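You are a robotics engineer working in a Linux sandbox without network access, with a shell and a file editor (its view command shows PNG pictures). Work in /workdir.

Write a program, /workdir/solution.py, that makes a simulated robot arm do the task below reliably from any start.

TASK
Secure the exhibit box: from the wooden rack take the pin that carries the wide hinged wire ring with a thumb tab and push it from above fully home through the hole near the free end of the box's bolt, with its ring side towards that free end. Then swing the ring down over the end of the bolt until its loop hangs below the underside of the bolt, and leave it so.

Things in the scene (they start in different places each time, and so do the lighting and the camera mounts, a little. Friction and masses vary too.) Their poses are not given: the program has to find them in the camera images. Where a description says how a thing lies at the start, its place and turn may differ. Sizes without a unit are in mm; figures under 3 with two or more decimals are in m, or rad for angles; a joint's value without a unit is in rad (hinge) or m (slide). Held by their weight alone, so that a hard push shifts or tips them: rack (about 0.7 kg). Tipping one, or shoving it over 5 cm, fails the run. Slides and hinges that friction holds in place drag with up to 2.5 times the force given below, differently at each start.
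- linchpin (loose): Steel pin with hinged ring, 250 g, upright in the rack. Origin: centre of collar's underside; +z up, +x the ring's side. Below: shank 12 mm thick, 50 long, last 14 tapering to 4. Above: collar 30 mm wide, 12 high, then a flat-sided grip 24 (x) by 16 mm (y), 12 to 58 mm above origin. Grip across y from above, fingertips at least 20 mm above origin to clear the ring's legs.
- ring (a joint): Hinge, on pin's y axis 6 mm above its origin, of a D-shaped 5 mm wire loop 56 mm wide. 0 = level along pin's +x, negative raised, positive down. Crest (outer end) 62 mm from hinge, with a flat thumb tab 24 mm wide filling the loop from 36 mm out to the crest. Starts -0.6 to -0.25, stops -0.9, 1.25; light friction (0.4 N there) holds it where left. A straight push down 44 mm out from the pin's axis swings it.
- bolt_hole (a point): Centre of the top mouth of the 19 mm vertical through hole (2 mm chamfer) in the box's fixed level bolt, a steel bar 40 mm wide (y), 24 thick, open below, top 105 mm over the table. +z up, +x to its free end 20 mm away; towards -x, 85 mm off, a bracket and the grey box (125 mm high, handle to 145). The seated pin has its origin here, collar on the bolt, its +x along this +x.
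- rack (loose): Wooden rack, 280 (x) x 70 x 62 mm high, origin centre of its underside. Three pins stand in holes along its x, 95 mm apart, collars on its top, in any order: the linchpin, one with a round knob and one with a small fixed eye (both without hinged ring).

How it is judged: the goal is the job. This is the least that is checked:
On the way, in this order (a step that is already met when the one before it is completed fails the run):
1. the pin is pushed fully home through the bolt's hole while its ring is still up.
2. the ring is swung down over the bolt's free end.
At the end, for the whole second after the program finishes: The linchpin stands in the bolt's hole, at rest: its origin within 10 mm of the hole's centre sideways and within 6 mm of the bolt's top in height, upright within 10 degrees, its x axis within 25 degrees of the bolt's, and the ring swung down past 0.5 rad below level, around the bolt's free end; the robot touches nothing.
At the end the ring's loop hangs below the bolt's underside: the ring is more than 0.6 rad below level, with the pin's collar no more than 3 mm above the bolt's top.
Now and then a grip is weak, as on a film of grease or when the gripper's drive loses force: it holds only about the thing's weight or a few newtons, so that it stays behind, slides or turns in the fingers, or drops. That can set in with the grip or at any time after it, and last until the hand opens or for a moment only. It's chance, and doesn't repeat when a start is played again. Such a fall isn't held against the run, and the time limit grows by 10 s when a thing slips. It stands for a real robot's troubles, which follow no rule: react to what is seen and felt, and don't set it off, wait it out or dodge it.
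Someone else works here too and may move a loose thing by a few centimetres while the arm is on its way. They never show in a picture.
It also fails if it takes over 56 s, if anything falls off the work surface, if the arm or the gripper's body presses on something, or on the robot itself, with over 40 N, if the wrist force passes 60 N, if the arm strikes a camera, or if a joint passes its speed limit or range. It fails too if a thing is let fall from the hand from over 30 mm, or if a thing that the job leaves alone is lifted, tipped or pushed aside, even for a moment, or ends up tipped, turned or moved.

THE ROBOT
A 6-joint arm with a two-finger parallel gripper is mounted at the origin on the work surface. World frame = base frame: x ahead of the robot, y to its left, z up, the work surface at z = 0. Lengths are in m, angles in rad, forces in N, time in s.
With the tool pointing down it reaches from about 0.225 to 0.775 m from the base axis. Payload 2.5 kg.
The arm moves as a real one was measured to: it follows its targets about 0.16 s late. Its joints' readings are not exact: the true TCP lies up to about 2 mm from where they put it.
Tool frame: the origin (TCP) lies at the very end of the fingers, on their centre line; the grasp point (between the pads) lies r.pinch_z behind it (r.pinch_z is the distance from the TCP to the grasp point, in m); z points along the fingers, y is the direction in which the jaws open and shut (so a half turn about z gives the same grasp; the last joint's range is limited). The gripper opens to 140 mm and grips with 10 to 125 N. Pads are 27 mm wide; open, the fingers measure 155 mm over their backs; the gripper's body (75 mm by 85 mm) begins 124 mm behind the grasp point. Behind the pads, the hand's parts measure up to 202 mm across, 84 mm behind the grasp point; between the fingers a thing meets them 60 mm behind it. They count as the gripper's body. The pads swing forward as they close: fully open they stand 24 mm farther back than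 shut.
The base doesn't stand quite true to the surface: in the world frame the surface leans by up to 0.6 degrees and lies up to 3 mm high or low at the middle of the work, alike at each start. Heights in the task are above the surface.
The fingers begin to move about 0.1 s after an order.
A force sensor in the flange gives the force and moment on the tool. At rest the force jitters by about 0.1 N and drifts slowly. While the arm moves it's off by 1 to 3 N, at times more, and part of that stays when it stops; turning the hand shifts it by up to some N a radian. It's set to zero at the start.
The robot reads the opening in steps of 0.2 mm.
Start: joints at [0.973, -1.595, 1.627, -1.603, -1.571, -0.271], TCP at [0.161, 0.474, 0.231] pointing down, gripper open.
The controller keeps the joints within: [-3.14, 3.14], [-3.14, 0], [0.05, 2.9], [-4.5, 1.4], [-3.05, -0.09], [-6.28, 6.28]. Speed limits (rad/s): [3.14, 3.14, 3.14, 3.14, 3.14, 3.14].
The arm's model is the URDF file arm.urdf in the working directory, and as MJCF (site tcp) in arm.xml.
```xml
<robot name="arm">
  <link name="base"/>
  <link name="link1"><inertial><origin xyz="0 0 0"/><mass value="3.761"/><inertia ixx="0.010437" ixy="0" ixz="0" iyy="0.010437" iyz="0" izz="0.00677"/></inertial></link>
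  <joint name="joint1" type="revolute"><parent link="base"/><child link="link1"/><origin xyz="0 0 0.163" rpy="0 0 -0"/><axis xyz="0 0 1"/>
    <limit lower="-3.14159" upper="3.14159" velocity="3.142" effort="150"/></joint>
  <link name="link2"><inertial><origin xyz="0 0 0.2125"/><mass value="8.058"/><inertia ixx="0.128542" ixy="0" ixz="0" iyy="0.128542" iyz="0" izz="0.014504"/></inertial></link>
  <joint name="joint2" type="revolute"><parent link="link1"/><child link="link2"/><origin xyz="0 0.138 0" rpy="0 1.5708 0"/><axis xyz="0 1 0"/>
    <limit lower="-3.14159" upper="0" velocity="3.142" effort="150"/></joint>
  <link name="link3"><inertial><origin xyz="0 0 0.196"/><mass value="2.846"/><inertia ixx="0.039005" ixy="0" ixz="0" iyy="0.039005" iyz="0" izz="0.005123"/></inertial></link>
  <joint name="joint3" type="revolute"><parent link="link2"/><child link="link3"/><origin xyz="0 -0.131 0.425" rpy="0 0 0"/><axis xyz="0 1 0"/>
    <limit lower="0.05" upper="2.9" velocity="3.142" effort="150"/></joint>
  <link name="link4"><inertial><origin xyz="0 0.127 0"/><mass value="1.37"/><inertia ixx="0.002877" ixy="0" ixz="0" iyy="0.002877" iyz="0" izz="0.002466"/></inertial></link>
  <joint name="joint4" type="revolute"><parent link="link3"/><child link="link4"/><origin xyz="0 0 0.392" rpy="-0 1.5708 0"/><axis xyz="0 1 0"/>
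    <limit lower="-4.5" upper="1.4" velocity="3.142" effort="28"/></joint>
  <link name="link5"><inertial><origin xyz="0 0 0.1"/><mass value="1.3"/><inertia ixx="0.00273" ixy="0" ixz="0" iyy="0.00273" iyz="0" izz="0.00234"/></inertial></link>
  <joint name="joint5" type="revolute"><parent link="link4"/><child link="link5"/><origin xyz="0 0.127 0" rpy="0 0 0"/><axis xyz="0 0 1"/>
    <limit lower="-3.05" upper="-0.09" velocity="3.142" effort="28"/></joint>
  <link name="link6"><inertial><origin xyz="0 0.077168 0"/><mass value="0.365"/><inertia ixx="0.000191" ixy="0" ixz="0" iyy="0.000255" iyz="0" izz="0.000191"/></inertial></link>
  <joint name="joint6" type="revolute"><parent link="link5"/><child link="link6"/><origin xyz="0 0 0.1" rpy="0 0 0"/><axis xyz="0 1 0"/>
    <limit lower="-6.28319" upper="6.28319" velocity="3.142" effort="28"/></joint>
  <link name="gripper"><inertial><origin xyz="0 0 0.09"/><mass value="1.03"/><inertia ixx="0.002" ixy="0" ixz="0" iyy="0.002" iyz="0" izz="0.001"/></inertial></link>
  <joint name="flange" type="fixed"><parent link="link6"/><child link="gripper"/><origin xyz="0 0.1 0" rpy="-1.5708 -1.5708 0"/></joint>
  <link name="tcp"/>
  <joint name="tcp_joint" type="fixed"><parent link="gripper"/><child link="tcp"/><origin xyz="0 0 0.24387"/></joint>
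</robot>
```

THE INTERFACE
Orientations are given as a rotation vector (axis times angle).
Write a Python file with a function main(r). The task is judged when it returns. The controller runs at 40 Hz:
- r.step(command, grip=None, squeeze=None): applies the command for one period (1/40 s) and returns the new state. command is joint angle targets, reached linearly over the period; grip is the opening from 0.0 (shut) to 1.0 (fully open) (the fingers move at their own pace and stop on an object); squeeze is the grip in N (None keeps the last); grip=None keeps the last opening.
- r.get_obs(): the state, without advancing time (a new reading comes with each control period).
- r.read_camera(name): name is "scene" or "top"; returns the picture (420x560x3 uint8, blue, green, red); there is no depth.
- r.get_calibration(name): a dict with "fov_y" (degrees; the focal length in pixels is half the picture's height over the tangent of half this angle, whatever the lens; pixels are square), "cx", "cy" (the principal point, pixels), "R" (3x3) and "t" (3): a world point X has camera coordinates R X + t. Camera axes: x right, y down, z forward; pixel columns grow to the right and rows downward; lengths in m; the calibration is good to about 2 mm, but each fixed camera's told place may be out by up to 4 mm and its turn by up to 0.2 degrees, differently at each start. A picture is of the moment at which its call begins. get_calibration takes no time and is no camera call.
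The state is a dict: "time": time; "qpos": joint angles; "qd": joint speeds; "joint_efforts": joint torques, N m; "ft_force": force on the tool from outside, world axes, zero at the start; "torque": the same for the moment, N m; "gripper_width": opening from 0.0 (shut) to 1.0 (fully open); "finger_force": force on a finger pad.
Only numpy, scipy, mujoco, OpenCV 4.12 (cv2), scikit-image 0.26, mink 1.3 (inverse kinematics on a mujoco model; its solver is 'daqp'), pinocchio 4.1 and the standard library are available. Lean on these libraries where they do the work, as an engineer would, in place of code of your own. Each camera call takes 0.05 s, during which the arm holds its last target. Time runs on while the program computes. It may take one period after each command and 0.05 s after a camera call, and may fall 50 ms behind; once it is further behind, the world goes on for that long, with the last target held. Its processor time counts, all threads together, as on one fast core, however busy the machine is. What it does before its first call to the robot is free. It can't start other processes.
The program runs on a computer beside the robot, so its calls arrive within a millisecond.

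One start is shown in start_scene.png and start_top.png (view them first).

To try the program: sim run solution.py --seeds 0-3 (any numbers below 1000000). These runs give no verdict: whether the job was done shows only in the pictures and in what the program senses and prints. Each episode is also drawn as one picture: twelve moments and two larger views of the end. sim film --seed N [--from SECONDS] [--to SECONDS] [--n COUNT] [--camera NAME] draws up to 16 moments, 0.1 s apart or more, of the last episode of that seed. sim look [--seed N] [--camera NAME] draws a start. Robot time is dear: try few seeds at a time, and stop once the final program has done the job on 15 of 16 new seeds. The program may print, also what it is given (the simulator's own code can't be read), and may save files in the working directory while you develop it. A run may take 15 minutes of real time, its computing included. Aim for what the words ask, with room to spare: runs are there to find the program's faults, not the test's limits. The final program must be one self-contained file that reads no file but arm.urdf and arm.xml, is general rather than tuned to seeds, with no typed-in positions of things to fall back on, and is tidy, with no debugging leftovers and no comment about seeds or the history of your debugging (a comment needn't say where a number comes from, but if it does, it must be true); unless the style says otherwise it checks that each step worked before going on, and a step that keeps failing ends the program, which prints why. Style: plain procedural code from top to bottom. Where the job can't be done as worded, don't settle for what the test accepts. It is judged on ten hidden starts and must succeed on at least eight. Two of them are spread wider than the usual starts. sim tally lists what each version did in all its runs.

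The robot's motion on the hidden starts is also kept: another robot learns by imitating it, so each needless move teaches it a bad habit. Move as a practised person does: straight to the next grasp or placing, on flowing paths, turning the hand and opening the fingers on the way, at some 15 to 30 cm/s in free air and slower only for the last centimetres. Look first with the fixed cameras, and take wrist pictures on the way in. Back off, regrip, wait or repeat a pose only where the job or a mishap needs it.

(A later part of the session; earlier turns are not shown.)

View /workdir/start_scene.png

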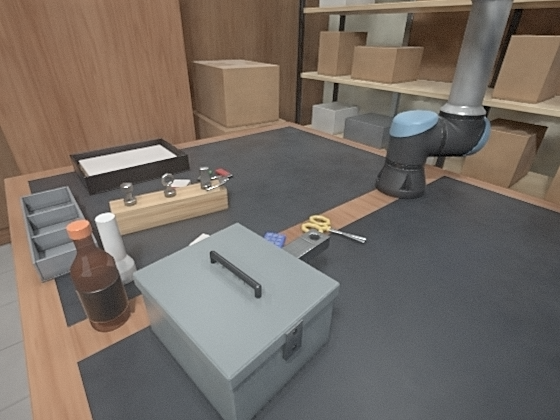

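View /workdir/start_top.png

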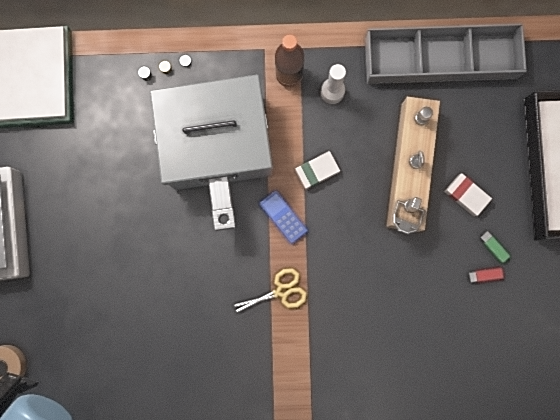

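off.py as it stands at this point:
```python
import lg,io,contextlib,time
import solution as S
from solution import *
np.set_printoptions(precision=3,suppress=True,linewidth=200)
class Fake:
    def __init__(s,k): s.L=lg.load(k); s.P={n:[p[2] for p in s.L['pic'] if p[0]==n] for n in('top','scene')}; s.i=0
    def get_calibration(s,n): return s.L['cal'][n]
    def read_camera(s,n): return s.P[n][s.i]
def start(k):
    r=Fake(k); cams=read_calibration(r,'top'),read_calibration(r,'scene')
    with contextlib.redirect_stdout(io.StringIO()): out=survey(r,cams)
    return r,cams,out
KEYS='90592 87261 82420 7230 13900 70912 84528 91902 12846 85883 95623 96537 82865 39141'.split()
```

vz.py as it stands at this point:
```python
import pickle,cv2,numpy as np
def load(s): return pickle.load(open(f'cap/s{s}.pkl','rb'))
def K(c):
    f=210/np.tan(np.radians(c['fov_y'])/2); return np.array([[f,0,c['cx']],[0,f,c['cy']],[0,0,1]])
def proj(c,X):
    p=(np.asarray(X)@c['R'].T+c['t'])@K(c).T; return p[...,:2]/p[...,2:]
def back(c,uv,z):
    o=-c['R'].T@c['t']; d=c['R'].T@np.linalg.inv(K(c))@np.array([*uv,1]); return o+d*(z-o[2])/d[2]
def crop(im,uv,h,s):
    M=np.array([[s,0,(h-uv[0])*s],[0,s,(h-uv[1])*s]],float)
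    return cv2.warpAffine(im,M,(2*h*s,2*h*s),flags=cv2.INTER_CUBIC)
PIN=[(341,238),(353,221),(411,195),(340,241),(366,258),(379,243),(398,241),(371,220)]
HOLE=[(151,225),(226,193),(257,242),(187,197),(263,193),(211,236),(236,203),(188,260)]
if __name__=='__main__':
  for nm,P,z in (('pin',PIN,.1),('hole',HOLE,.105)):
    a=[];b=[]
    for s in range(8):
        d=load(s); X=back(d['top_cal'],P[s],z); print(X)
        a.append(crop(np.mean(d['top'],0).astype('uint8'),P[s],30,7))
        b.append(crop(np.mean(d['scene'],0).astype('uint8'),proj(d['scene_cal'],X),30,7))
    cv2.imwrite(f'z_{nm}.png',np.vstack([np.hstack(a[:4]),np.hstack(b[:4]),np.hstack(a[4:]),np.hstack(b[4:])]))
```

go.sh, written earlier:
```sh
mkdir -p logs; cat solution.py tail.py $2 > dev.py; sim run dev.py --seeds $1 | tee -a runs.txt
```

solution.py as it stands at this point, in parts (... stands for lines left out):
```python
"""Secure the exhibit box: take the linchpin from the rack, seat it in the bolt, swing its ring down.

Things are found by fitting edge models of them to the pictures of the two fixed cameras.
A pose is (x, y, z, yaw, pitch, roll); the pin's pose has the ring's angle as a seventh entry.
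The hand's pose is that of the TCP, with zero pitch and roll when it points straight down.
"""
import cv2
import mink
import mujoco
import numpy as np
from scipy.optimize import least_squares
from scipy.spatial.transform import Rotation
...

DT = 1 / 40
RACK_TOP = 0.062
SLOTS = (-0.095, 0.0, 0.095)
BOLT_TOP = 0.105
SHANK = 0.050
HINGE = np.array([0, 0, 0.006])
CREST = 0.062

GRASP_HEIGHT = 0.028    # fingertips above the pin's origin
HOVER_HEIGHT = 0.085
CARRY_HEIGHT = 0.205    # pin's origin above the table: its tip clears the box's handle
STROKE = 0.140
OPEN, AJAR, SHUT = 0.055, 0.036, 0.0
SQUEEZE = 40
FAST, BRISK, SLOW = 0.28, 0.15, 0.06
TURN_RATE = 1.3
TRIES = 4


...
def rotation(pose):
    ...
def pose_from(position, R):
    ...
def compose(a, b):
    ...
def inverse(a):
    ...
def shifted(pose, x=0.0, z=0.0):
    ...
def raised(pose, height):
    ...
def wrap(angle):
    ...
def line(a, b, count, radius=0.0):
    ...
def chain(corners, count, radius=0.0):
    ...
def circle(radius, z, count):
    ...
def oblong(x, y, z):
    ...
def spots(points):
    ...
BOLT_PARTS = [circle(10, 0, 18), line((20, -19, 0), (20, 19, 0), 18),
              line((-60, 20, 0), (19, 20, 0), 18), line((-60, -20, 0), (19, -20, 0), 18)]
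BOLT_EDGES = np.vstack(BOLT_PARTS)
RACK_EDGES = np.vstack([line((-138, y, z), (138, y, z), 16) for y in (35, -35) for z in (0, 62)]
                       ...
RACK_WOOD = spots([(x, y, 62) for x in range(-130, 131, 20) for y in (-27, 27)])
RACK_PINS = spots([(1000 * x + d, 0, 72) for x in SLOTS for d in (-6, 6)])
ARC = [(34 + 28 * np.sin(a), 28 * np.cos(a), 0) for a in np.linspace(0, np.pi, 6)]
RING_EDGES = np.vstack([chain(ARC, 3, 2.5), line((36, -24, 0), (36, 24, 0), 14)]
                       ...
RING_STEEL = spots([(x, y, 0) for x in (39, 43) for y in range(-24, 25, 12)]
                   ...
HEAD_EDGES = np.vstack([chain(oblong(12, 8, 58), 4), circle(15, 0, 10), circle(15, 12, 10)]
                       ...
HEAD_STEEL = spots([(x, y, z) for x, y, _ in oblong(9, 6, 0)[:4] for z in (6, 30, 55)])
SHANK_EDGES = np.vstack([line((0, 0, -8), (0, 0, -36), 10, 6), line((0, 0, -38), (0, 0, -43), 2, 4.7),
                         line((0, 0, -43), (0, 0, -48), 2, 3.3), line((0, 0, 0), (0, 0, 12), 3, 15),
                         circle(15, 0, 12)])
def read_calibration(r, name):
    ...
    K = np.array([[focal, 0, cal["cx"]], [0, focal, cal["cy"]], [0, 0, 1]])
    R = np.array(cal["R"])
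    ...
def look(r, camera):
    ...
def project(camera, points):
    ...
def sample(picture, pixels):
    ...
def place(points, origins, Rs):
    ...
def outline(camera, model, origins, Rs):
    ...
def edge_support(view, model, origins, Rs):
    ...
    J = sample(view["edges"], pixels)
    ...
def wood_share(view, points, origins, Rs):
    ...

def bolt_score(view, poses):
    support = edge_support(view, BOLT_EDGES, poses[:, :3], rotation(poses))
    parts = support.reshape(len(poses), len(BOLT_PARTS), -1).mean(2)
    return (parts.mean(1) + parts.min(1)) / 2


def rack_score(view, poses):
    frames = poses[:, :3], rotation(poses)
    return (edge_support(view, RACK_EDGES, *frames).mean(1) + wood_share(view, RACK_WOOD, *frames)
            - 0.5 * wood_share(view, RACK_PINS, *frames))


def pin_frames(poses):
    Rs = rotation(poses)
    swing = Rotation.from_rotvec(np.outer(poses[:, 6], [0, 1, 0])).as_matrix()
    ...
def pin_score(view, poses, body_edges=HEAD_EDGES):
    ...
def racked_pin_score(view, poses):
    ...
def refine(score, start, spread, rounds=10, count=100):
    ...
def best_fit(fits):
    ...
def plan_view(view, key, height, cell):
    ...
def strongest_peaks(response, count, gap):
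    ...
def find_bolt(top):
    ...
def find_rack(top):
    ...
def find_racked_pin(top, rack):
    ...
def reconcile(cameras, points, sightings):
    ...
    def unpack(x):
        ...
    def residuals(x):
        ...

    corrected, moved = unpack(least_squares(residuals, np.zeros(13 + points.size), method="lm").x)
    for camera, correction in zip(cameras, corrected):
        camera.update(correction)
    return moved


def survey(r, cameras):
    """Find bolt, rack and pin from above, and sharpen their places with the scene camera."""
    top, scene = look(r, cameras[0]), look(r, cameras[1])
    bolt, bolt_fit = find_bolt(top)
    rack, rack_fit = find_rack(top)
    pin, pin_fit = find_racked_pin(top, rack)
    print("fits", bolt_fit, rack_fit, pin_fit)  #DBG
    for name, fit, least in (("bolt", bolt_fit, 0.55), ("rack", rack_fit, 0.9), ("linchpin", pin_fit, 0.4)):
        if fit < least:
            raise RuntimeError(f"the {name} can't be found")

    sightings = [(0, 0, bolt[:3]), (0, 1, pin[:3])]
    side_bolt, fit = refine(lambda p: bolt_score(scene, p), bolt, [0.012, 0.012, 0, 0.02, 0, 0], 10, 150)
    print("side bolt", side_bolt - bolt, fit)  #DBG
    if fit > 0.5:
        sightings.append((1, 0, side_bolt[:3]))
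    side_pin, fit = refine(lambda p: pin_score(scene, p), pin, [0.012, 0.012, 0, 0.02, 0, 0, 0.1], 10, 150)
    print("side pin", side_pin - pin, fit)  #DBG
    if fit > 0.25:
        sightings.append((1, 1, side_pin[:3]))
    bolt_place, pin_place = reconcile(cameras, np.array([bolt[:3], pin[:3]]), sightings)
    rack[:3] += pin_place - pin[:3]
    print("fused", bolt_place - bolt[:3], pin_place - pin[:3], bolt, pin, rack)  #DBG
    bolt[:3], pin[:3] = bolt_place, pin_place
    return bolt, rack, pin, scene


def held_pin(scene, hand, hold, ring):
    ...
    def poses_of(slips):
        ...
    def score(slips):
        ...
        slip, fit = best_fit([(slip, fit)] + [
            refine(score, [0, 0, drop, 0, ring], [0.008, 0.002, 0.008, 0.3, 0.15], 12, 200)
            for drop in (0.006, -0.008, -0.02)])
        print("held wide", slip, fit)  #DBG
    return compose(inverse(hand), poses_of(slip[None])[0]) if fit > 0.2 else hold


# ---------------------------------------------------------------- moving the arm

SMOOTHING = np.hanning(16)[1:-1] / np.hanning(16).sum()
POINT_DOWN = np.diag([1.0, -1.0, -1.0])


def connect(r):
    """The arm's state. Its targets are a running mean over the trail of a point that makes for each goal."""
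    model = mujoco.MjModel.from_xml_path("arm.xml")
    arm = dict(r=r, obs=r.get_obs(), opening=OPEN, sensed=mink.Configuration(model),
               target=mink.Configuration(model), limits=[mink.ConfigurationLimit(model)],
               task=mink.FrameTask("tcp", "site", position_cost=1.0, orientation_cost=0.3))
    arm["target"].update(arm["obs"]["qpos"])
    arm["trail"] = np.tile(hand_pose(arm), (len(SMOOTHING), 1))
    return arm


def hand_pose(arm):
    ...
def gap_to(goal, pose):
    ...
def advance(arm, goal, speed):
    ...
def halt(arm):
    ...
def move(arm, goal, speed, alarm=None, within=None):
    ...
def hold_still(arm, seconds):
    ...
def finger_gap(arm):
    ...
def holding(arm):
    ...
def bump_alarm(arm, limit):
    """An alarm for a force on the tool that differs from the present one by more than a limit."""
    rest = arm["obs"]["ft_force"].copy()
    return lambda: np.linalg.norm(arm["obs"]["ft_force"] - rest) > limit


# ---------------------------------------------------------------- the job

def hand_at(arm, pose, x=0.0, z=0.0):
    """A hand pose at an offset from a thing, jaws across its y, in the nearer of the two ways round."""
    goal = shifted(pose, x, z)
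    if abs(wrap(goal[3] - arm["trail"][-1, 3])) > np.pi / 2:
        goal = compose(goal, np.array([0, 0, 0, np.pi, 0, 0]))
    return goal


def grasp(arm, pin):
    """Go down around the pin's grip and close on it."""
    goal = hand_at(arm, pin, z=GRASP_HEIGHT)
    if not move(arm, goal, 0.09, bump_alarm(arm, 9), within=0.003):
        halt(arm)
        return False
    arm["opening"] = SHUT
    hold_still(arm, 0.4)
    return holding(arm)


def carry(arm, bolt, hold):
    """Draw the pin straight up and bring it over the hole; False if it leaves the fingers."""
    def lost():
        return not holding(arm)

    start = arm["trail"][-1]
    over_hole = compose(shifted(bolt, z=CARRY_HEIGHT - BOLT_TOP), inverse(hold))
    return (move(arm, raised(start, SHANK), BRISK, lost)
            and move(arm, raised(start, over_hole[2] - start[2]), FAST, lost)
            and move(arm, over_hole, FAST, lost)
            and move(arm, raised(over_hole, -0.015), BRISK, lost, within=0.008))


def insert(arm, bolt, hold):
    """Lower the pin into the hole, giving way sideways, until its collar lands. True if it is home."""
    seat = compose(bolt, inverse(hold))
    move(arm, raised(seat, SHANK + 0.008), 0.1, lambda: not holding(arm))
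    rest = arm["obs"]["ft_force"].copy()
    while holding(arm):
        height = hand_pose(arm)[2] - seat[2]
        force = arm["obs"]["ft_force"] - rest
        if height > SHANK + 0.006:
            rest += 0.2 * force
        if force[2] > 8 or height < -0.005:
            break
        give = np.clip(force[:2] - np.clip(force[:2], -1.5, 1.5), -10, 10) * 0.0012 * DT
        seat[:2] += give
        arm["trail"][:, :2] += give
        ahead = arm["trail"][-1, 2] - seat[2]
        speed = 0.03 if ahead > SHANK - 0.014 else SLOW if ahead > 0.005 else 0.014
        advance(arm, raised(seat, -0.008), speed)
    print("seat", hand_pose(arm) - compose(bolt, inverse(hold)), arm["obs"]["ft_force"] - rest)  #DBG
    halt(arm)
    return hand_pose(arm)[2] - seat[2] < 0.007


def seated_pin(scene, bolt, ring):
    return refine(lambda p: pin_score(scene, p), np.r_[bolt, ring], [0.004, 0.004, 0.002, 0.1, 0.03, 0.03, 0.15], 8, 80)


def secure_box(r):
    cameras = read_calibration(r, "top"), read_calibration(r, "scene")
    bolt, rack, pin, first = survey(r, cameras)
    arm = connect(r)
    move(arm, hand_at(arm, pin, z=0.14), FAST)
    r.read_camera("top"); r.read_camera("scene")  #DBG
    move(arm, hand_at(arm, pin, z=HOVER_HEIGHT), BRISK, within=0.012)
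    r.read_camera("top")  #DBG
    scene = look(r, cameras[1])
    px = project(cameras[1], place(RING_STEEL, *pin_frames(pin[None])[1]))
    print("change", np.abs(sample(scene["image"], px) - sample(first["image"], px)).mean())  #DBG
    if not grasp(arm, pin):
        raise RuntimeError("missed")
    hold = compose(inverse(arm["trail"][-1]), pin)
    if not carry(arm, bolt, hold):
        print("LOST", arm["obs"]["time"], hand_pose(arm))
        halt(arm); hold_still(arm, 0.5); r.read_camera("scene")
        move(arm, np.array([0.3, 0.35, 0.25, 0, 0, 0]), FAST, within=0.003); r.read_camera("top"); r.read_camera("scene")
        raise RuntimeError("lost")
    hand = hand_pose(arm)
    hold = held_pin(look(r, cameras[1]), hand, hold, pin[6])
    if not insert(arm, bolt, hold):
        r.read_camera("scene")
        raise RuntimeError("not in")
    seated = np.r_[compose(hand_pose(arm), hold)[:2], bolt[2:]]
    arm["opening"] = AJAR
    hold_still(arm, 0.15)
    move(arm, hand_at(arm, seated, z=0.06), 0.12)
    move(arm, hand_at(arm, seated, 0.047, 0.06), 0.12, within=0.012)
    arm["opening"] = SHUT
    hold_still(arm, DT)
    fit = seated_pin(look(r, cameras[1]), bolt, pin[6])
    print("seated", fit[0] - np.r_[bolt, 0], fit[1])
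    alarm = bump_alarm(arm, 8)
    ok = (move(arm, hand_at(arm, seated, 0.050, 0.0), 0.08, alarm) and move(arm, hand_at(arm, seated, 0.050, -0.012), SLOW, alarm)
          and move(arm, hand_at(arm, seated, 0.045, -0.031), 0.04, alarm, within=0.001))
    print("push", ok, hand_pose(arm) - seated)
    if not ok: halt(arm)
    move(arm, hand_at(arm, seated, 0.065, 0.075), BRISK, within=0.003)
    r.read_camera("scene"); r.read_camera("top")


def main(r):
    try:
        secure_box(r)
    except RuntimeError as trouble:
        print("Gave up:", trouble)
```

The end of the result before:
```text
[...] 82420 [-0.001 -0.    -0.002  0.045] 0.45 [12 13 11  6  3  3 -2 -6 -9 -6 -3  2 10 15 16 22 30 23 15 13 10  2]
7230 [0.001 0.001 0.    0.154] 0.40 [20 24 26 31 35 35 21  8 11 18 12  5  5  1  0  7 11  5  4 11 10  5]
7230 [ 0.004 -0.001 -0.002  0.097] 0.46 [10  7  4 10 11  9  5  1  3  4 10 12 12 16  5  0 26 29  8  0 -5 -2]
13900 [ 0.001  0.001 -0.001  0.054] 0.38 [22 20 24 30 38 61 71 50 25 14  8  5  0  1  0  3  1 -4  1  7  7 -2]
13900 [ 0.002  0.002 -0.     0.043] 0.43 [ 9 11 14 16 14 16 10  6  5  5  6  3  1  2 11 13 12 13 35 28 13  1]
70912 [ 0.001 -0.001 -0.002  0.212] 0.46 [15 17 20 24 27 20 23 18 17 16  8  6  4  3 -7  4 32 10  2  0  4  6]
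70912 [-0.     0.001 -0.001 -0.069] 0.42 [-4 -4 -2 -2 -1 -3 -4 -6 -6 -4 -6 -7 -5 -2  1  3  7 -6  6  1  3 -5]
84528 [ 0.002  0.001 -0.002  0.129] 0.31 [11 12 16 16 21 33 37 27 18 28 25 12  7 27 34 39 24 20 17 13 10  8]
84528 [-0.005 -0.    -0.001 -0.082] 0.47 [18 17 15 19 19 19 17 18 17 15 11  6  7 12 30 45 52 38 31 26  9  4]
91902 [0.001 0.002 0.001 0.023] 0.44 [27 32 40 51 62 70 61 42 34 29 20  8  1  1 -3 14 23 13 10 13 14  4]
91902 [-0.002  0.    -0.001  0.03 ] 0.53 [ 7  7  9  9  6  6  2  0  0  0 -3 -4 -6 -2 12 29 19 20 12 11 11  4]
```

```bash
cd /workdir; sed -i 's/"ZYX"/"ZXY"/g; s/(x, y, z, yaw, pitch, roll)/(x, y, z, yaw, roll, pitch)/' solution.py; cat > t2.py <<'E'
from off import *
import vz
PIN_EDGES=np.vstack([HEAD_EDGES,SHANK_EDGES])
LYING = [(0.014, -1.57, ring) for ring in (-0.9, -0.6, -0.3, 0.0, 0.3)] + [(0.018, 1.24, -0.9), (0.022, 1.15, -0.65), (0.025, 1.05, -0.4)]
def draw(view,ctr,p,h=40,s=5):
    uv=project(view['camera'],ctr); im=vz.crop(view['image'].clip(0,255).astype('uint8'),uv,h,s)
    if p is not None:
      for m,fr in zip((PIN_EDGES,RING_EDGES),pin_frames(p[None])):
        for q in outline(view['camera'],m,*fr)[0][0]: cv2.circle(im,tuple(((q-uv+h)*s).round().astype(int)),1,(0,0,255),-1)
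    return im
def strength(view):
    return np.sqrt(cv2.Sobel(view['grey'],-1,1,0)**2+cv2.Sobel(view['grey'],-1,0,1)**2)
rows=[]
for k in '12846 95623 96537 39141'.split():
    r,cams,(bolt,rack,pin,first)=start(k); top0=look(r,cams[0]); r.i=-1; top,sc=look(r,cams[0]),look(r,cams[1]); t=time.process_time()
    e=lambda v: v['edges'][...,0]+v['edges'][...,2]
    top['new']=cv2.GaussianBlur(np.clip(e(top)-cv2.dilate(e(top0),np.ones((3,3))),0,2),(0,0),8)
    new,grid=plan_view(top,'new',.02,.004); pk=strongest_peaks(new,4,15); print(grid[pk][:,:2].ravel(),new[pk])
    c=grid[pk][0]; fits=[]
    for z,pitch,ring in LYING:
        st=np.arange(-.02,.021,.005)
        P=np.array([[c[0]+dx,c[1]+dy,z,yaw,0,pitch,ring] for dx in st for dy in st for yaw in np.radians(np.arange(0,360,10))])
        P[:,:2]-=(rotation(P)@[0,0,.012])[:,:2]
        s=pin_score(top,P,PIN_EDGES)
        fits.append(best_fit(refine(lambda p:pin_score(top,p,PIN_EDGES),P[i],[.004,.004,.003,.1,.1,.06,.15]) for i in np.argsort(-s)[:3]))
        print('   ',fits[-1][0],'%.2f'%fits[-1][1],'%.2f'%pin_score(sc,fits[-1][0][None],PIN_EDGES)[0])
    print(time.process_time()-t)
    p=best_fit(fits)[0]
    rows.append(np.hstack([draw(top,c,None),draw(top,c,p),draw(sc,c,None),draw(sc,c,p)]))
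cv2.imwrite('t.png',np.vstack(rows))
E
python t2.py
```

View /workdir/t.png

```text
[ 0.55  -0.094  0.262  0.454  0.222  0.518  0.15   0.266] [0.67  0.6   0.447 0.42 ]
    [ 0.571 -0.102  0.018  5.992 -0.121 -1.542 -1.329] 0.67 0.07
    [ 0.573 -0.102  0.013  5.96   0.063 -1.662 -0.871] 0.52 0.09
    [ 0.55  -0.061  0.009  1.304 -0.093 -1.527 -0.6  ] 0.44 0.02
    [ 0.563 -0.098  0.016  4.398 -0.066 -1.632  0.043] 0.53 -0.02
    [ 0.548 -0.062  0.016  1.374  0.02  -1.537  0.093] 0.48 0.04
    [ 0.572 -0.103  0.013  2.816  0.02   1.245 -0.917] 0.78 0.18
    [ 0.571 -0.102  0.021  2.825  0.026  1.201 -0.794] 0.77 0.27
    [ 0.57  -0.102  0.024  2.82   0.003  1.088 -0.661] 0.75 0.20
0.8851039659999997
[0.262 0.454 0.214 0.514 0.474 0.01  0.162 0.322] [0.62  0.445 0.425 0.421]
    [ 0.299  0.455  0.012  0.06   0.052 -1.597 -1.218] 0.27 -0.00
    [ 0.285  0.457  0.012  0.163  0.024 -1.558 -0.603] 0.29 -0.03
    [ 0.25   0.474  0.014  0.834 -0.048 -1.599 -0.175] 0.33 0.00
    [ 0.288  0.453  0.014  0.278 -0.007 -1.57   0.104] 0.45 -0.01
    [ 0.259  0.441  0.019  0.055  0.018 -1.487  0.153] 0.36 -0.01
    [ 0.271  0.465  0.016  4.708 -0.053  1.275 -0.763] 0.24 0.03
    [ 0.296  0.452  0.019  3.248  0.017  1.183 -0.779] 0.28 0.01
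    [ 0.295  0.451  0.023  3.156 -0.023  1.108 -0.646] 0.28 0.00
0.8825774549999998
[0.254 0.45  0.422 0.266 0.206 0.522 0.15  0.254] [0.567 0.484 0.44  0.33 ]
    [ 0.285  0.455  0.015  0.124 -0.065 -1.541 -0.817] 0.23 -0.00
    [ 0.226  0.45   0.013  3.195 -0.19  -1.671 -0.543] 0.27 -0.03
    [ 0.24   0.475  0.018  0.803 -0.139 -1.645 -0.127] 0.37 -0.00
    [ 0.251  0.43   0.013  0.065 -0.094 -1.485 -0.104] 0.35 0.01
    [ 0.253  0.429  0.013  0.113 -0.174 -1.506  0.167] 0.37 -0.01
    [ 0.246  0.452  0.02   0.056  0.046  1.245 -0.901] 0.19 -0.00
    [ 0.277  0.462  0.02   3.224  0.006  1.167 -0.349] 0.25 -0.01
    [ 0.278  0.458  0.028  3.262  0.055  1.071 -0.224] 0.26 0.01
0.9053661210000001
[0.426 0.074 0.262 0.446 0.278 0.546 0.23  0.274] [0.601 0.578 0.431 0.418]
    [ 0.398  0.073  0.013  2.881 -0.124 -1.551 -1.186] 0.67 0.02
    [ 0.404  0.071  0.015  2.885 -0.079 -1.554 -0.912] 0.61 0.05
    [ 0.41   0.069  0.016  2.843  0.027 -1.675 -0.502] 0.44 -0.07
    [ 0.406  0.068  0.015  4.331  0.044 -1.48  -0.047] 0.58 -0.07
    [ 0.423  0.035  0.017  4.591  0.151 -1.534  0.117] 0.49 0.13
    [ 0.397  0.073  0.015  6.019 -0.005  1.232 -0.95 ] 0.71 0.12
    [ 0.397  0.072  0.021  6.006  0.119  1.162 -0.862] 0.71 0.11
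    [ 0.398  0.072  0.026  6.014 -0.     1.016 -0.716] 0.71 0.09
0.9163082300000003
```

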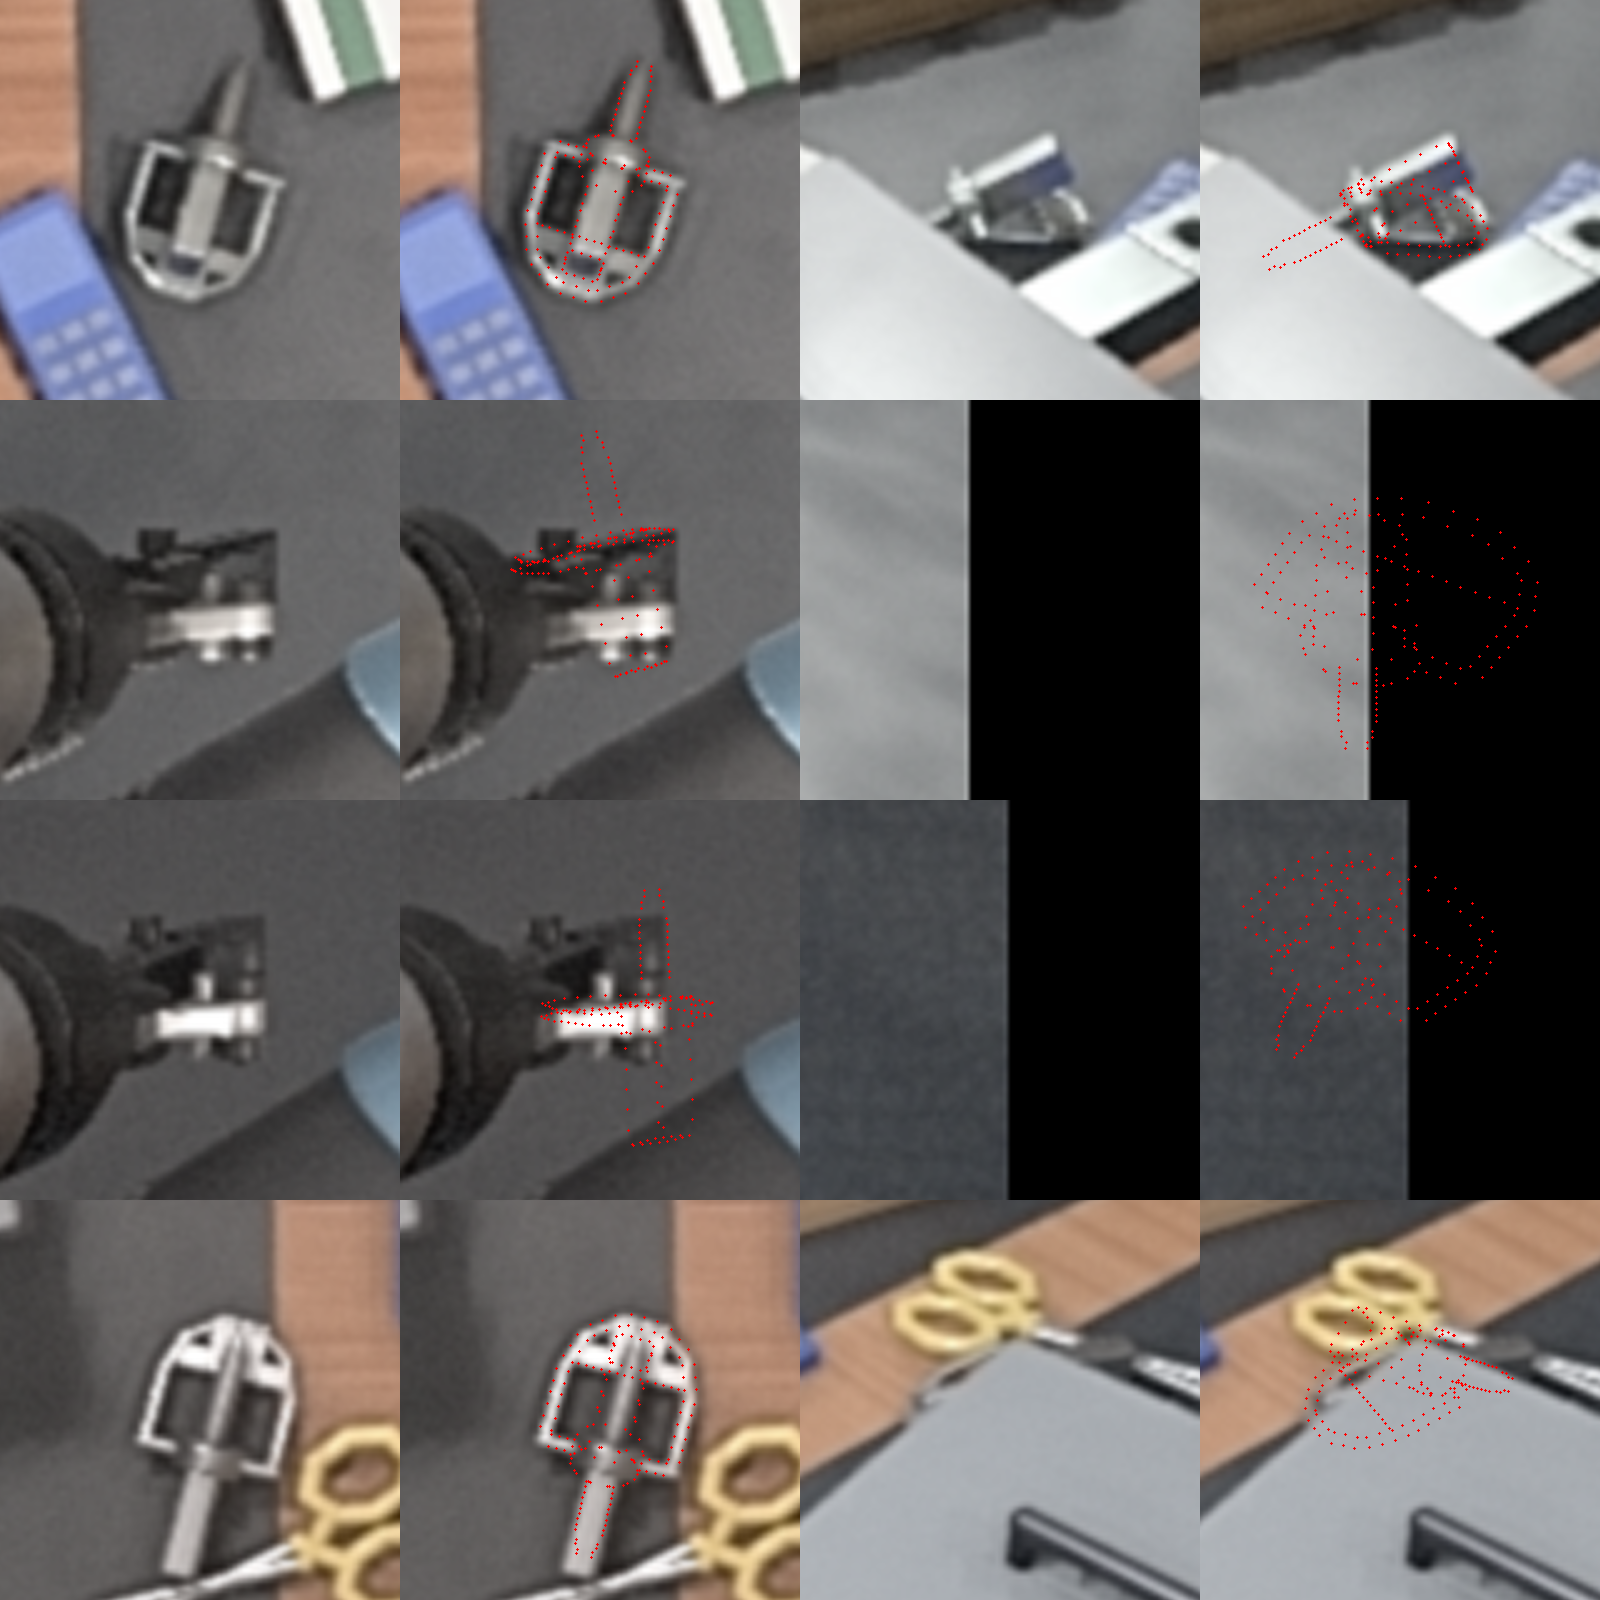

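```bash
cd /workdir; cat > ed.py <<'E'
s=open('solution.py').read()
a=s.index('def survey('); b=s.index('# ---------------------------------------------------------------- moving the arm')
s=s[:a]+'''def survey(r):
    """Find bolt, rack and pin from above, and sharpen their places with the scene camera."""
    cameras = read_calibration(r, "top"), read_calibration(r, "scene")
    top, scene = look(r, cameras[0]), look(r, cameras[1])
    bolt, bolt_fit = find_bolt(top)
    rack, rack_fit = find_rack(top)
    pin, pin_fit = find_racked_pin(top, rack)
    print("fits", np.array([bolt_fit, rack_fit, pin_fit]), bolt[[0, 1, 3]], pin[[0, 1, 3, 6]])  #DBG
    for name, fit, least in (("bolt", bolt_fit, 0.5), ("rack", rack_fit, 0.9), ("linchpin", pin_fit, 0.35)):
        if fit < least:
            raise RuntimeError(f"the {name} can't be found")

    sightings = [(0, 0, bolt[:3]), (0, 1, pin[:3])]
    side, fit = refine(lambda p: bolt_score(scene, p), bolt, [0.012, 0.012, 0, 0.02, 0, 0], 10, 150)
    if fit > 0.5:
        sightings.append((1, 0, side[:3]))
    side, fit = refine(lambda p: pin_score(scene, p), pin, [0.012, 0.012, 0, 0.02, 0, 0, 0.1], 10, 150)
    if fit > PIN_SEEN:
        sightings.append((1, 1, side[:3]))
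    bolt_place, pin_place = reconcile(cameras, np.array([bolt[:3], pin[:3]]), sightings)
    rack[:3] += pin_place - pin[:3]
    bolt[:3], pin[:3] = bolt_place, pin_place
    return dict(top=cameras[0], scene=cameras[1], bolt=bolt, rack=rack, pin=pin, first_top=top,
                signature=rack_signature(scene, rack, pin))


def rack_signature(scene, rack, pin):
    """How clearly the scene camera shows rack and pin at these poses."""
    return np.r_[rack_outline_score(scene, rack[None]), pin_score(scene, pin[None])]


def follow_rack(top, scene, rack, pin):
    """Rack and pin after they were moved together by some centimetres; the arm may hide parts of them."""
    def carried(pose, shifts):
        poses = np.tile(pose, (len(shifts), 1))
        swung = Rotation.from_rotvec(np.outer(shifts[:, 2], [0, 0, 1])).apply(pose[:3] - pin[:3])
        poses[:, :2] = pin[:2] + swung[:, :2] + shifts[:, :2]
        poses[:, 3] += shifts[:, 2]
        return poses

    def score(shifts):
        pins, racks = carried(pin, shifts), carried(rack, shifts)
        return (2 * pin_score(scene, pins) + pin_score(top, pins)
                + rack_outline_score(scene, racks) + rack_outline_score(top, racks))

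    steps = np.arange(-0.069, 0.07, 0.003)
    grid = np.stack(np.meshgrid(steps, steps, [0]), -1)[:, :, 0]
    pin_like = pin_score(scene, carried(pin, grid.reshape(-1, 3))).reshape(len(steps), -1)
    starts = []
    for shift in grid[strongest_peaks(pin_like, 16, 3)]:
        turns = shift + np.outer(np.arange(-0.36, 0.37, 0.03), [0, 0, 1])
        starts.append(best_fit(zip(turns, score(turns))))
    starts.sort(key=lambda fit: -fit[1])
    shift, _ = best_fit(refine(score, start, [0.005, 0.005, 0.04], 7, 40) for start, _ in starts[:4])
    print("MOVED", shift, _)  #DBG
    return carried(rack, shift[None])[0], carried(pin, shift[None])[0]


def held_pin(scene, hand, hold, ring):
    """The pin's pose in the hand as the scene camera shows it: it may have slid or turned between the pads."""
    nominal = compose(hand, hold)
    pivot = np.array([0, 0, GRASP_HEIGHT + 0.015])

    def poses_of(slips):
        Rs = rotation(nominal) @ Rotation.from_rotvec(np.outer(slips[:, 3], [0, 1, 0])).as_matrix()
        origins = nominal[:3] + (pivot + slips[:, :3]) @ rotation(nominal).T - Rs @ pivot
        return np.c_[origins, Rotation.from_matrix(Rs).as_euler("ZXY"), slips[:, 4]]

    def score(slips):
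        doubt = np.log1p((slips[:, :4] / [0.004, 0.002, 0.004, 0.05]) ** 2) @ [0.015, 0.04, 0.015, 0.015]
        return pin_score(scene, poses_of(slips), SHANK_EDGES) - doubt

    slip, fit = refine(score, [0, 0, 0, 0, ring], [0.004, 0.002, 0.004, 0.02, 0.1], 7, 80)
    print("held", slip, fit)  #DBG
    if fit < 0.33:
        slip, fit = best_fit([(slip, fit)] + [
            refine(score, [0, 0, slide, tilt, ring], [0.007, 0.002, 0.006, 0.15, 0.15], 10, 120)
            for slide in (0.012, 0, -0.01, -0.02) for tilt in (-0.25, 0, 0.25)])
        print("HELD WIDE", slip, fit)  #DBG
    return compose(inverse(hand), poses_of(slip[None])[0]) if fit > 0.18 else hold


def seated_pin(view, bolt, ring):
    """The pin's pose if it is seen standing home in the bolt with its ring side to the free end, else None."""
    pin, fit = refine(lambda p: pin_score(view, p), np.r_[bolt, ring],
                      [0.004, 0.004, 0.002, 0.12, 0.03, 0.03, 0.15], 8, 80)
    print("seated", pin - np.r_[bolt, 0], fit)  #DBG
    home = fit > PIN_SEEN and abs(pin[2] - bolt[2]) < 0.004 and abs(wrap(pin[3] - bolt[3])) < 0.25
    return pin if home else None


def ring_is_down(scene, pin):
    """Whether the pin still stands where it did, and its ring no longer shows anywhere above the bolt's underside."""
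    pin, fit = refine(lambda p: edge_support(scene, HEAD_EDGES, *pin_frames(p)[0]).mean(1), pin,
                      [0.004, 0.004, 0, 0.03, 0, 0, 0], 6, 60)
    poses = np.tile(pin, (43, 1))
    poses[:, 6] = np.linspace(-0.9, 1.2, len(poses))
    support = edge_support(scene, RING_EDGES, *pin_frames(poses)[1]).mean(1)
    print("ring", fit, support.max(), poses[support.argmax(), 6])  #DBG
    return fit > 0.2 and (support.max() < PIN_SEEN or poses[support.argmax(), 6] > 0.55)


'''+s[b:]
s=s.replace('''def rack_score(view, poses):
    frames = poses[:, :3], rotation(poses)
    return (edge_support(view, RACK_EDGES, *frames).mean(1) + wood_share(view, RACK_WOOD, *frames)
''','''def rack_outline_score(view, poses):
    return edge_support(view, RACK_EDGES, poses[:, :3], rotation(poses)).mean(1)


def rack_score(view, poses):
    frames = poses[:, :3], rotation(poses)
    return (rack_outline_score(view, poses) + wood_share(view, RACK_WOOD, *frames)
''')
s=s.replace('TRIES = 4\n','TRIES = 4\nPIN_SEEN = 0.25         # edge score from which the pin counts as seen\n')
s=s.replace('OPEN, AJAR, SHUT = 0.055, 0.036, 0.0','OPEN, AJAR, SHUT = 0.046, 0.034, 0.0')
s=s.replace('CREST = 0.062\n','CREST = 0.062\nGRIP_WIDTH = 0.016\n')
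s=s.replace('''    arm["trail"] = np.tile(hand_pose(arm), (len(SMOOTHING), 1))
''','''    arm["start"] = hand_pose(arm)
    arm["trail"] = np.tile(arm["start"], (len(SMOOTHING), 1))
''')
a=s.index('def hand_at(')
s=s[:a]+'''def hand_at(arm, pose, x=0.0, z=0.0):
    """A hand pose at an offset from a thing, jaws across its y, the way round that turns the wrist least."""
    goal, now = shifted(pose, x, z), arm["trail"][-1]
    base_turn = np.arctan2(goal[1], goal[0]) - np.arctan2(now[1], now[0])
    if abs(wrap(goal[3] - now[3] - base_turn)) > np.pi / 2:
        goal = compose(goal, np.array([0, 0, 0, np.pi, 0, 0]))
    return goal


def approach(arm, world):
    """Come to just above the pin and make sure that it is still there, following the rack if that was moved."""
    arm["opening"] = OPEN
    if np.linalg.norm(arm["trail"][-1, :2] - world["pin"][:2]) > 0.05:
        move(arm, hand_at(arm, world["pin"], z=HOVER_HEIGHT + 0.055), FAST)
    for _ in range(TRIES):
        move(arm, hand_at(arm, world["pin"], z=HOVER_HEIGHT), BRISK, within=0.012)
        scene = look(arm["r"], world["scene"])
        if all(rack_signature(scene, world["rack"], world["pin"]) > 0.6 * world["signature"]):
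            return True
        rack, pin = follow_rack(look(arm["r"], world["top"]), scene, world["rack"], world["pin"])
        signature = rack_signature(scene, rack, pin)
        if signature[0] < 0.3 or signature[1] < 0.17:
            break
        world.update(rack=rack, pin=pin, signature=signature)
    return False


def close_on_pin(arm):
    """Close gently; if one finger touches first, centre the hand on the pin. Returns the sideways shift."""
    axes = rotation(arm["trail"][-1])
    rest = arm["obs"]["torque"].copy()
    shift = np.zeros(3)
    for opening in np.arange(AJAR, GRIP_WIDTH, -0.04 * DT):
        arm["opening"] = opening
        hold_still(arm, DT)
        moment = (arm["obs"]["torque"] - rest) @ axes[:, 0]
        if abs(moment) > 0.12:
            shift = np.sign(moment) * axes[:, 1] * max(finger_gap(arm) - GRIP_WIDTH, 0) / 2
            arm["opening"] = finger_gap(arm)
            arm["trail"][:, :3] += shift
            hold_still(arm, 0.1)
            print("touch", shift)  #DBG
            break
    arm["opening"] = SHUT
    hold_still(arm, 0.25)
    return shift


def grasp(arm, world):
    """Go down around the pin's grip and close on it. Returns the pin's pose in the hand, or None."""
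    goal = hand_at(arm, world["pin"], z=GRASP_HEIGHT)
    if not move(arm, goal, 0.08, bump_alarm(arm, 8), within=0.003):
        halt(arm)
        return None
    hold = compose(inverse(goal), world["pin"])
    shift = close_on_pin(arm)
    if not holding(arm):
        return None
    # What the fingers felt is mostly an error of the calibration, which the bolt shares.
    for position in (world["top"]["eye"], world["scene"]["eye"], world["bolt"], world["rack"], world["pin"]):
        position[:2] += 0.7 * shift[:2]
    return hold


def carry(arm, bolt, hold):
    """Draw the pin straight up and bring it over the hole; False if it leaves the fingers."""
    def lost():
        return not holding(arm)

    start = arm["trail"][-1]
    over_hole = compose(raised(bolt, CARRY_HEIGHT - BOLT_TOP), inverse(hold))
    return (move(arm, raised(start, SHANK), BRISK, lost)
            and move(arm, raised(start, over_hole[2] - start[2]), FAST, lost)
            and move(arm, over_hole, FAST, lost))


def lower_into_hole(arm, seat):
    """Lower the pin, giving way sideways, until it meets something. True if it went all the way."""
    move(arm, raised(seat, SHANK + 0.008), 0.1, lambda: not holding(arm))
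    seat, rest = seat.copy(), arm["obs"]["ft_force"].copy()
    for _ in range(round(5 / DT)):
        height = hand_pose(arm)[2] - seat[2]
        force = arm["obs"]["ft_force"] - rest
        if force[2] > 8 or height < -0.005 or not holding(arm):
            break
        if height > SHANK + 0.006:
            rest += 0.2 * force
        give = np.clip(force[:2] - np.clip(force[:2], -1.5, 1.5), -10, 10) * 0.0012 * DT
        seat[:2] += give
        arm["trail"][:, :2] += give
        ahead = arm["trail"][-1, 2] - seat[2]
        speed = 0.035 if ahead > SHANK - 0.014 else SLOW if ahead > 0.005 else 0.016
        advance(arm, raised(seat, -0.008), speed)
    print("seat", height, force)  #DBG
    halt(arm)
    return height < 0.012


def insert(arm, world, hold):
    """Push the held pin home. Returns the pose at which it stands, or None if it has left the fingers."""
    bolt = world["bolt"]
    sight = bolt[:2] - world["scene"]["eye"][:2]
    # After a miss the aim is varied along the scene camera's line of sight, where it sees least.
    for change in (0, 0.006, -0.006, 0):
        aim = np.r_[bolt[:2] + change * sight / np.linalg.norm(sight), bolt[2:]]
        if not move(arm, compose(raised(aim, SHANK + 0.035), inverse(hold)), BRISK,
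                    lambda: not holding(arm), within=0.008):
            return None
        hand = hand_pose(arm)
        hold = held_pin(look(arm["r"], world["scene"]), hand, hold, world["pin"][6])
        if lower_into_hole(arm, compose(aim, inverse(hold))):
            return np.r_[compose(hand_pose(arm), hold)[:2], bolt[2:]]
        if not holding(arm):
            return None
    raise RuntimeError("the pin won't go into the hole")


def let_go(arm, world, stand):
    """Release the pin and come over its ring, shutting the fingers. Returns the pin as seen, if it is home."""
    arm["opening"] = AJAR
    hold_still(arm, 0.15)
    move(arm, shifted(arm["trail"][-1], z=0.032), 0.12)
    move(arm, hand_at(arm, stand, *RING_PUSH[0]), 0.12, within=0.012)
    arm["opening"] = SHUT
    hold_still(arm, DT)
    return seated_pin(look(arm["r"], world["scene"]), world["bolt"], world["pin"][6])


def swing_ring(arm, world, stand, pin):
    """Press the thumb tab down with the shut fingers, then lift the hand clear."""
    for _ in range(TRIES):
        alarm = bump_alarm(arm, 8)
        pushed = (move(arm, hand_at(arm, stand, *RING_PUSH[1]), 0.09, alarm)
                  and move(arm, hand_at(arm, stand, *RING_PUSH[2]), SLOW, alarm)
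                  and move(arm, hand_at(arm, stand, *RING_PUSH[3]), 0.05, alarm, within=0.002))
        if not pushed:
            halt(arm)
        deep = hand_pose(arm)[2] < stand[2] - 0.024
        print("push", pushed, deep)  #DBG
        move(arm, hand_at(arm, stand, 0.065, 0.075), BRISK, within=0.002)
        if deep and ring_is_down(look(arm["r"], world["scene"]), pin):
            return
        move(arm, hand_at(arm, stand, *RING_PUSH[0]), BRISK, within=0.005)
    raise RuntimeError("the ring won't swing down")


def secure_box(r):
    world = survey(r)
    arm = connect(r)
    for _ in range(TRIES):
        if approach(arm, world):
            hold = grasp(arm, world)
            if hold is not None and carry(arm, world["bolt"], hold):
                stand = insert(arm, world, hold)
                pin = None if stand is None else let_go(arm, world, stand)
                if pin is not None:
                    return swing_ring(arm, world, stand, pin)
        print("LOST", arm["obs"]["time"], hand_pose(arm))
        halt(arm)
        arm["opening"] = OPEN
        if np.linalg.norm(arm["trail"][-1, :2] - world["pin"][:2]) > 0.03:
            move(arm, raised(arm["trail"][-1], .05), FAST)
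            move(arm, arm["start"], FAST, within=0.003); r.read_camera("top"); r.read_camera("scene")
            raise RuntimeError("lost")
    raise RuntimeError("the pin keeps getting away")


def main(r):
    try:
        secure_box(r)
    except RuntimeError as trouble:
        print("Gave up:", trouble)
'''
s=s.replace('STROKE = 0.140\n','''# The fingertips' path over the thumb tab, as (out from the pin's axis, above the bolt). It stays outside
# the tab's inner edge, on which the pads would jam, and curves inwards once the ring is well down.
RING_PUSH = (0.047, 0.060), (0.050, 0.0), (0.050, -0.012), (0.045, -0.032)
STROKE = 0.140
''')
open('solution.py','w').write(s)
E
python ed.py
cat > ver.py <<'E'

_m2=_main
def _main(r):
    keep={}
    global survey, connect
    s0,c0=survey,connect
    survey=lambda r: keep.setdefault('w',s0(r)); connect=lambda r: keep.setdefault('a',c0(r))
    _m2(r)
    print('DONE at %.1f'%r.get_obs()['time'])
    arm,w=keep['a'],keep['w']; now=arm['trail'][-1]
    if np.linalg.norm(now[:2]-w['bolt'][:2])<.1:
        move(arm,raised(now,.02),.3); move(arm,np.r_[now[0]-.12,now[1]+.26,.22,now[3]+.5,0,0],.5,within=.02)
        top,sc=look(r,w['top']),look(r,w['scene'])
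        p,f=best_fit(refine(lambda p:pin_score(top,p),np.r_[w['bolt'],a],[.004,.004,0,.1,0,0,.1]) for a in (-.5,.3,.6,.8,1.))
        print('VERIFY',(p-np.r_[w['bolt'],0])[[0,1,3,6]],'%.2f'%f)
E
sh go.sh 22-31 ver.py | grep -v -e drawn
```

```text
seed 22: ran (15.39 s, 0.09 s of it while the program computed)
  peaks (forces smoothed over 0.04 s; joint_speed as a share of its limit): {'wrist_N': 12.69, 'joint_speed': 0.33}
  printed:
    LOG 73360
    fits [1.4651 1.9168 1.0289] [0.5506 0.1201 3.3154] [ 0.4371 -0.1166  3.079  -0.4074]
    held [ 0.0008 -0.0001 -0.0017 -0.0124 -0.4799] 0.616826110051912
    seat -0.0009195559369404582 [-1.5679  0.0868 11.325 ]
    seated [ 0.0026  0.0022 -0.0008  0.0428 -0.0055 -0.0166 -0.4583] 0.36750212422941125
    push True True
    ring 0.46674650139695467 0.29218402722252607 0.7500000000000001
    DONE at 13.0
    VERIFY [ 0.0012  0.004  -0.0157  1.0055] 0.36
seed 23: ran (16.57 s, 0.07 s of it while the program computed)
  peaks (forces smoothed over 0.04 s; joint_speed as a share of its limit): {'wrist_N': 13.34, 'joint_speed': 0.34}
  printed:
    LOG 40078
    fits [1.3509 2.1263 0.7937] [0.4819 0.1771 3.1018] [ 0.5965 -0.2405  3.1629 -0.4751]
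    held [ 0.0004  0.      0.0024 -0.0174 -0.4232] 0.5175571515745593
    seat 0.0011362781962249435 [ 0.8942  0.454  11.7363]
    seated [ 0.0014  0.0001 -0.0002  0.0371  0.0026 -0.0185 -0.4489] 0.5686385361653685
    push True True
    ring 0.4819430289412151 0.3853289740817555 0.85
    DONE at 14.2
    VERIFY [0.0027 0.001  0.0201 0.869 ] 0.41
seed 24: ran (18.73 s, 0.13 s of it while the program computed)
  peaks (forces smoothed over 0.04 s; joint_speed as a share of its limit): {'wrist_N': 21.11, 'joint_speed': 0.37}
  printed:
    LOG 7592
    fits [1.4523 1.9653 0.6259] [0.4241 0.2092 3.1501] [ 0.6172 -0.257   2.5684 -0.4755]
    held [ 0.0055 -0.0004 -0.001  -0.0081 -0.4402] 0.5424819410776106
    seat 0.04690267881169938 [-0.9905 -0.4339 14.457 ]
    held [ 0.0006 -0.0006 -0.0003  0.0173 -0.4529] 0.6051422887060877
    seat -0.002650089091655178 [-3.3096 -0.1891  9.7045]
    seated [-0.001  -0.0003 -0.0028  0.0289 -0.0129 -0.0166 -0.4587] 0.4981224547963654
    push True True
    ring 0.5541628357683239 0.32780622534263737 0.65
    DONE at 16.4
    VERIFY [-0.0001  0.      0.0075  0.7414] 0.59
seed 25: ran (15.84 s, 0.14 s of it while the program computed)
  peaks (forces smoothed over 0.04 s; joint_speed as a share of its limit): {'wrist_N': 19.79, 'joint_speed': 0.47}
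  printed:
    LOG 90324
    fits [1.3106 1.9132 0.7749] [0.4275 0.044  3.4371] [ 0.5081 -0.2204  3.1287 -0.4473]
    held [-0.0007 -0.      0.0027  0.0054 -0.4543] 0.4904928640684911
    seat 0.001839698990681482 [-3.7542  1.5    16.357 ]
    seated [-0.0026 -0.0036 -0.0008 -0.0515  0.0502 -0.039  -0.5646] 0.5168266275278034
    push True True
    ring 0.4944367670055699 0.36906149813277694 0.7000000000000001
    DONE at 13.5
    VERIFY [0.0049 0.0008 0.0115 0.8043] 0.51
seed 26: ran (16.88 s, 0.08 s of it while the program computed)
  peaks (forces smoothed over 0.04 s; joint_speed as a share of its limit): {'wrist_N': 15.84, 'joint_speed': 0.3}
  printed:
    LOG 93767
    fits [1.3606 2.2086 0.6413] [0.4732 0.2663 3.0122] [ 0.5904 -0.2419  3.4131 -0.5318]
    touch [ 0.0008 -0.003  -0.    ]
    held [ 0.      0.0003  0.0052  0.0152 -0.4974] 0.4469165321426722
    seat 0.0033904602320429245 [-6.4601  1.7606 21.5431]
    seated [-0.0021  0.0002 -0.0007  0.0454  0.0071 -0.0165 -0.5071] 0.6641196034091352
    push True True
    ring 0.5896450758590314 0.3211124477489359 0.8000000000000002
    DONE at 14.5
    VERIFY [ 0.0019 -0.0002  0.0085  0.8944] 0.33
seed 27: ran (15.93 s, 0.18 s of it while the program computed)
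  peaks (forces smoothed over 0.04 s; joint_speed as a share of its limit): {'wrist_N': 15.44, 'joint_speed': 0.34}
  printed:
    LOG 41327
    fits [1.4244 1.8499 1.0691] [0.4861 0.1816 3.1794] [ 0.4601 -0.1654  3.581  -0.2766]
    held [ 0.0006  0.0004  0.0003 -0.0058 -0.3045] 0.506840031282677
    seat 2.7667311544382622e-05 [-3.568  -0.0738 14.3541]
    seated [ 0.0023  0.0017 -0.0002  0.0165 -0.024   0.0063 -0.3281] 0.5719768437027497
    push True True
    ring 0.5224805648448567 0.2840946944051062 0.8000000000000002
    DONE at 13.6
    VERIFY [ 0.     -0.      0.0058  1.0246] 0.39
seed 28: ran (18.79 s, 0.09 s of it while the program computed)
  peaks (forces smoothed over 0.04 s; joint_speed as a share of its limit): {'wrist_N': 15.87, 'joint_speed': 0.43}
  printed:
    LOG 24092
    fits [1.4105 1.7909 0.8471] [0.457  0.051  3.2595] [ 0.5039 -0.2581  3.6103 -0.4524]
    LOST 6.0667 [ 0.5036 -0.259   0.1259  0.4688  0.0005  0.0001]
    held [ 0.0034 -0.      0.0015  0.0059 -0.4245] 0.5647217890008317
    seat 0.0006752905688157673 [-3.4339  0.899  12.758 ]
    seated [-0.0004 -0.0002  0.0002  0.0188  0.0221 -0.029  -0.3677] 0.5766209432613028
    push True True
    ring 0.5186686614234273 0.3877701249426613 0.5500000000000002
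    DONE at 16.4
    VERIFY [0.0009 0.0017 0.0193 0.9158] 0.43
seed 29: ran (15.37 s, 0.09 s of it while the program computed)
  peaks (forces smoothed over 0.04 s; joint_speed as a share of its limit): {'wrist_N': 18.57, 'joint_speed': 0.35}
  printed:
    LOG 9489
    fits [1.4432 1.9526 1.0741] [0.5078 0.1893 3.3466] [ 0.5599 -0.0723  3.9027 -0.314 ]
    held [-0.0006  0.001   0.0036 -0.0299 -0.2591] 0.4807424840730924
    seat 0.00299894449343846 [-2.7995  0.2972 17.2539]
    seated [-0.0002 -0.     -0.0002  0.0129  0.0032 -0.0221 -0.3096] 0.5460293328180874
    push True True
    ring 0.4247696288946484 0.2454147119683896 0.7000000000000001
    DONE at 13.0
    VERIFY [0.0022 0.0001 0.0108 0.9539] 0.39
seed 30: ran (16.04 s, 0.09 s of it while the program computed)
  peaks (forces smoothed over 0.04 s; joint_speed as a share of its limit): {'wrist_N': 14.36, 'joint_speed': 0.33}
  printed:
    LOG 85750
    fits [1.3597 2.2236 0.7903] [0.5406 0.1072 3.0249] [ 0.6384 -0.1874  2.8825 -0.3285]
    held [ 0.0001 -0.0002  0.0015  0.0046 -0.2847] 0.5259533563669988
    seat 0.0016931491391632691 [-3.0914  0.8466 13.8302]
    seated [-0.0002  0.0016 -0.0011 -0.0298 -0.0373 -0.0134 -0.4003] 0.45019016895476205
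    push True True
    ring 0.4441815682412586 0.25087804649519074 0.9
    DONE at 13.7
    VERIFY [ 0.002  -0.0005 -0.0452  0.9912] 0.46
seed 31: ran (16.71 s, 0.16 s of it while the program computed)
  peaks (forces smoothed over 0.04 s; joint_speed as a share of its limit): {'wrist_N': 15.78, 'joint_speed': 0.38}
  printed:
    LOG 68706
    fits [1.4522 1.9438 0.5661] [0.4597 0.1554 3.4764] [ 0.6922 -0.1551  3.3476 -0.5925]
    touch [-0.0006  0.0031 -0.    ]
    held [ 0.0021 -0.0006  0.0001 -0.0192 -0.6367] 0.4726427729190438
    seat -0.002084745384505343 [-2.2991  0.516  12.6146]
    seated [ 0.0012  0.0012 -0.0015 -0.0004  0.0032  0.0139 -0.6336] 0.49252726492085175
    push True True
    ring 0.5893342837464898 0.2519208504911416 0.9
    DONE at 14.3
    VERIFY [ 0.0015  0.0005 -0.0012  0.9291] 0.48
10 run
```

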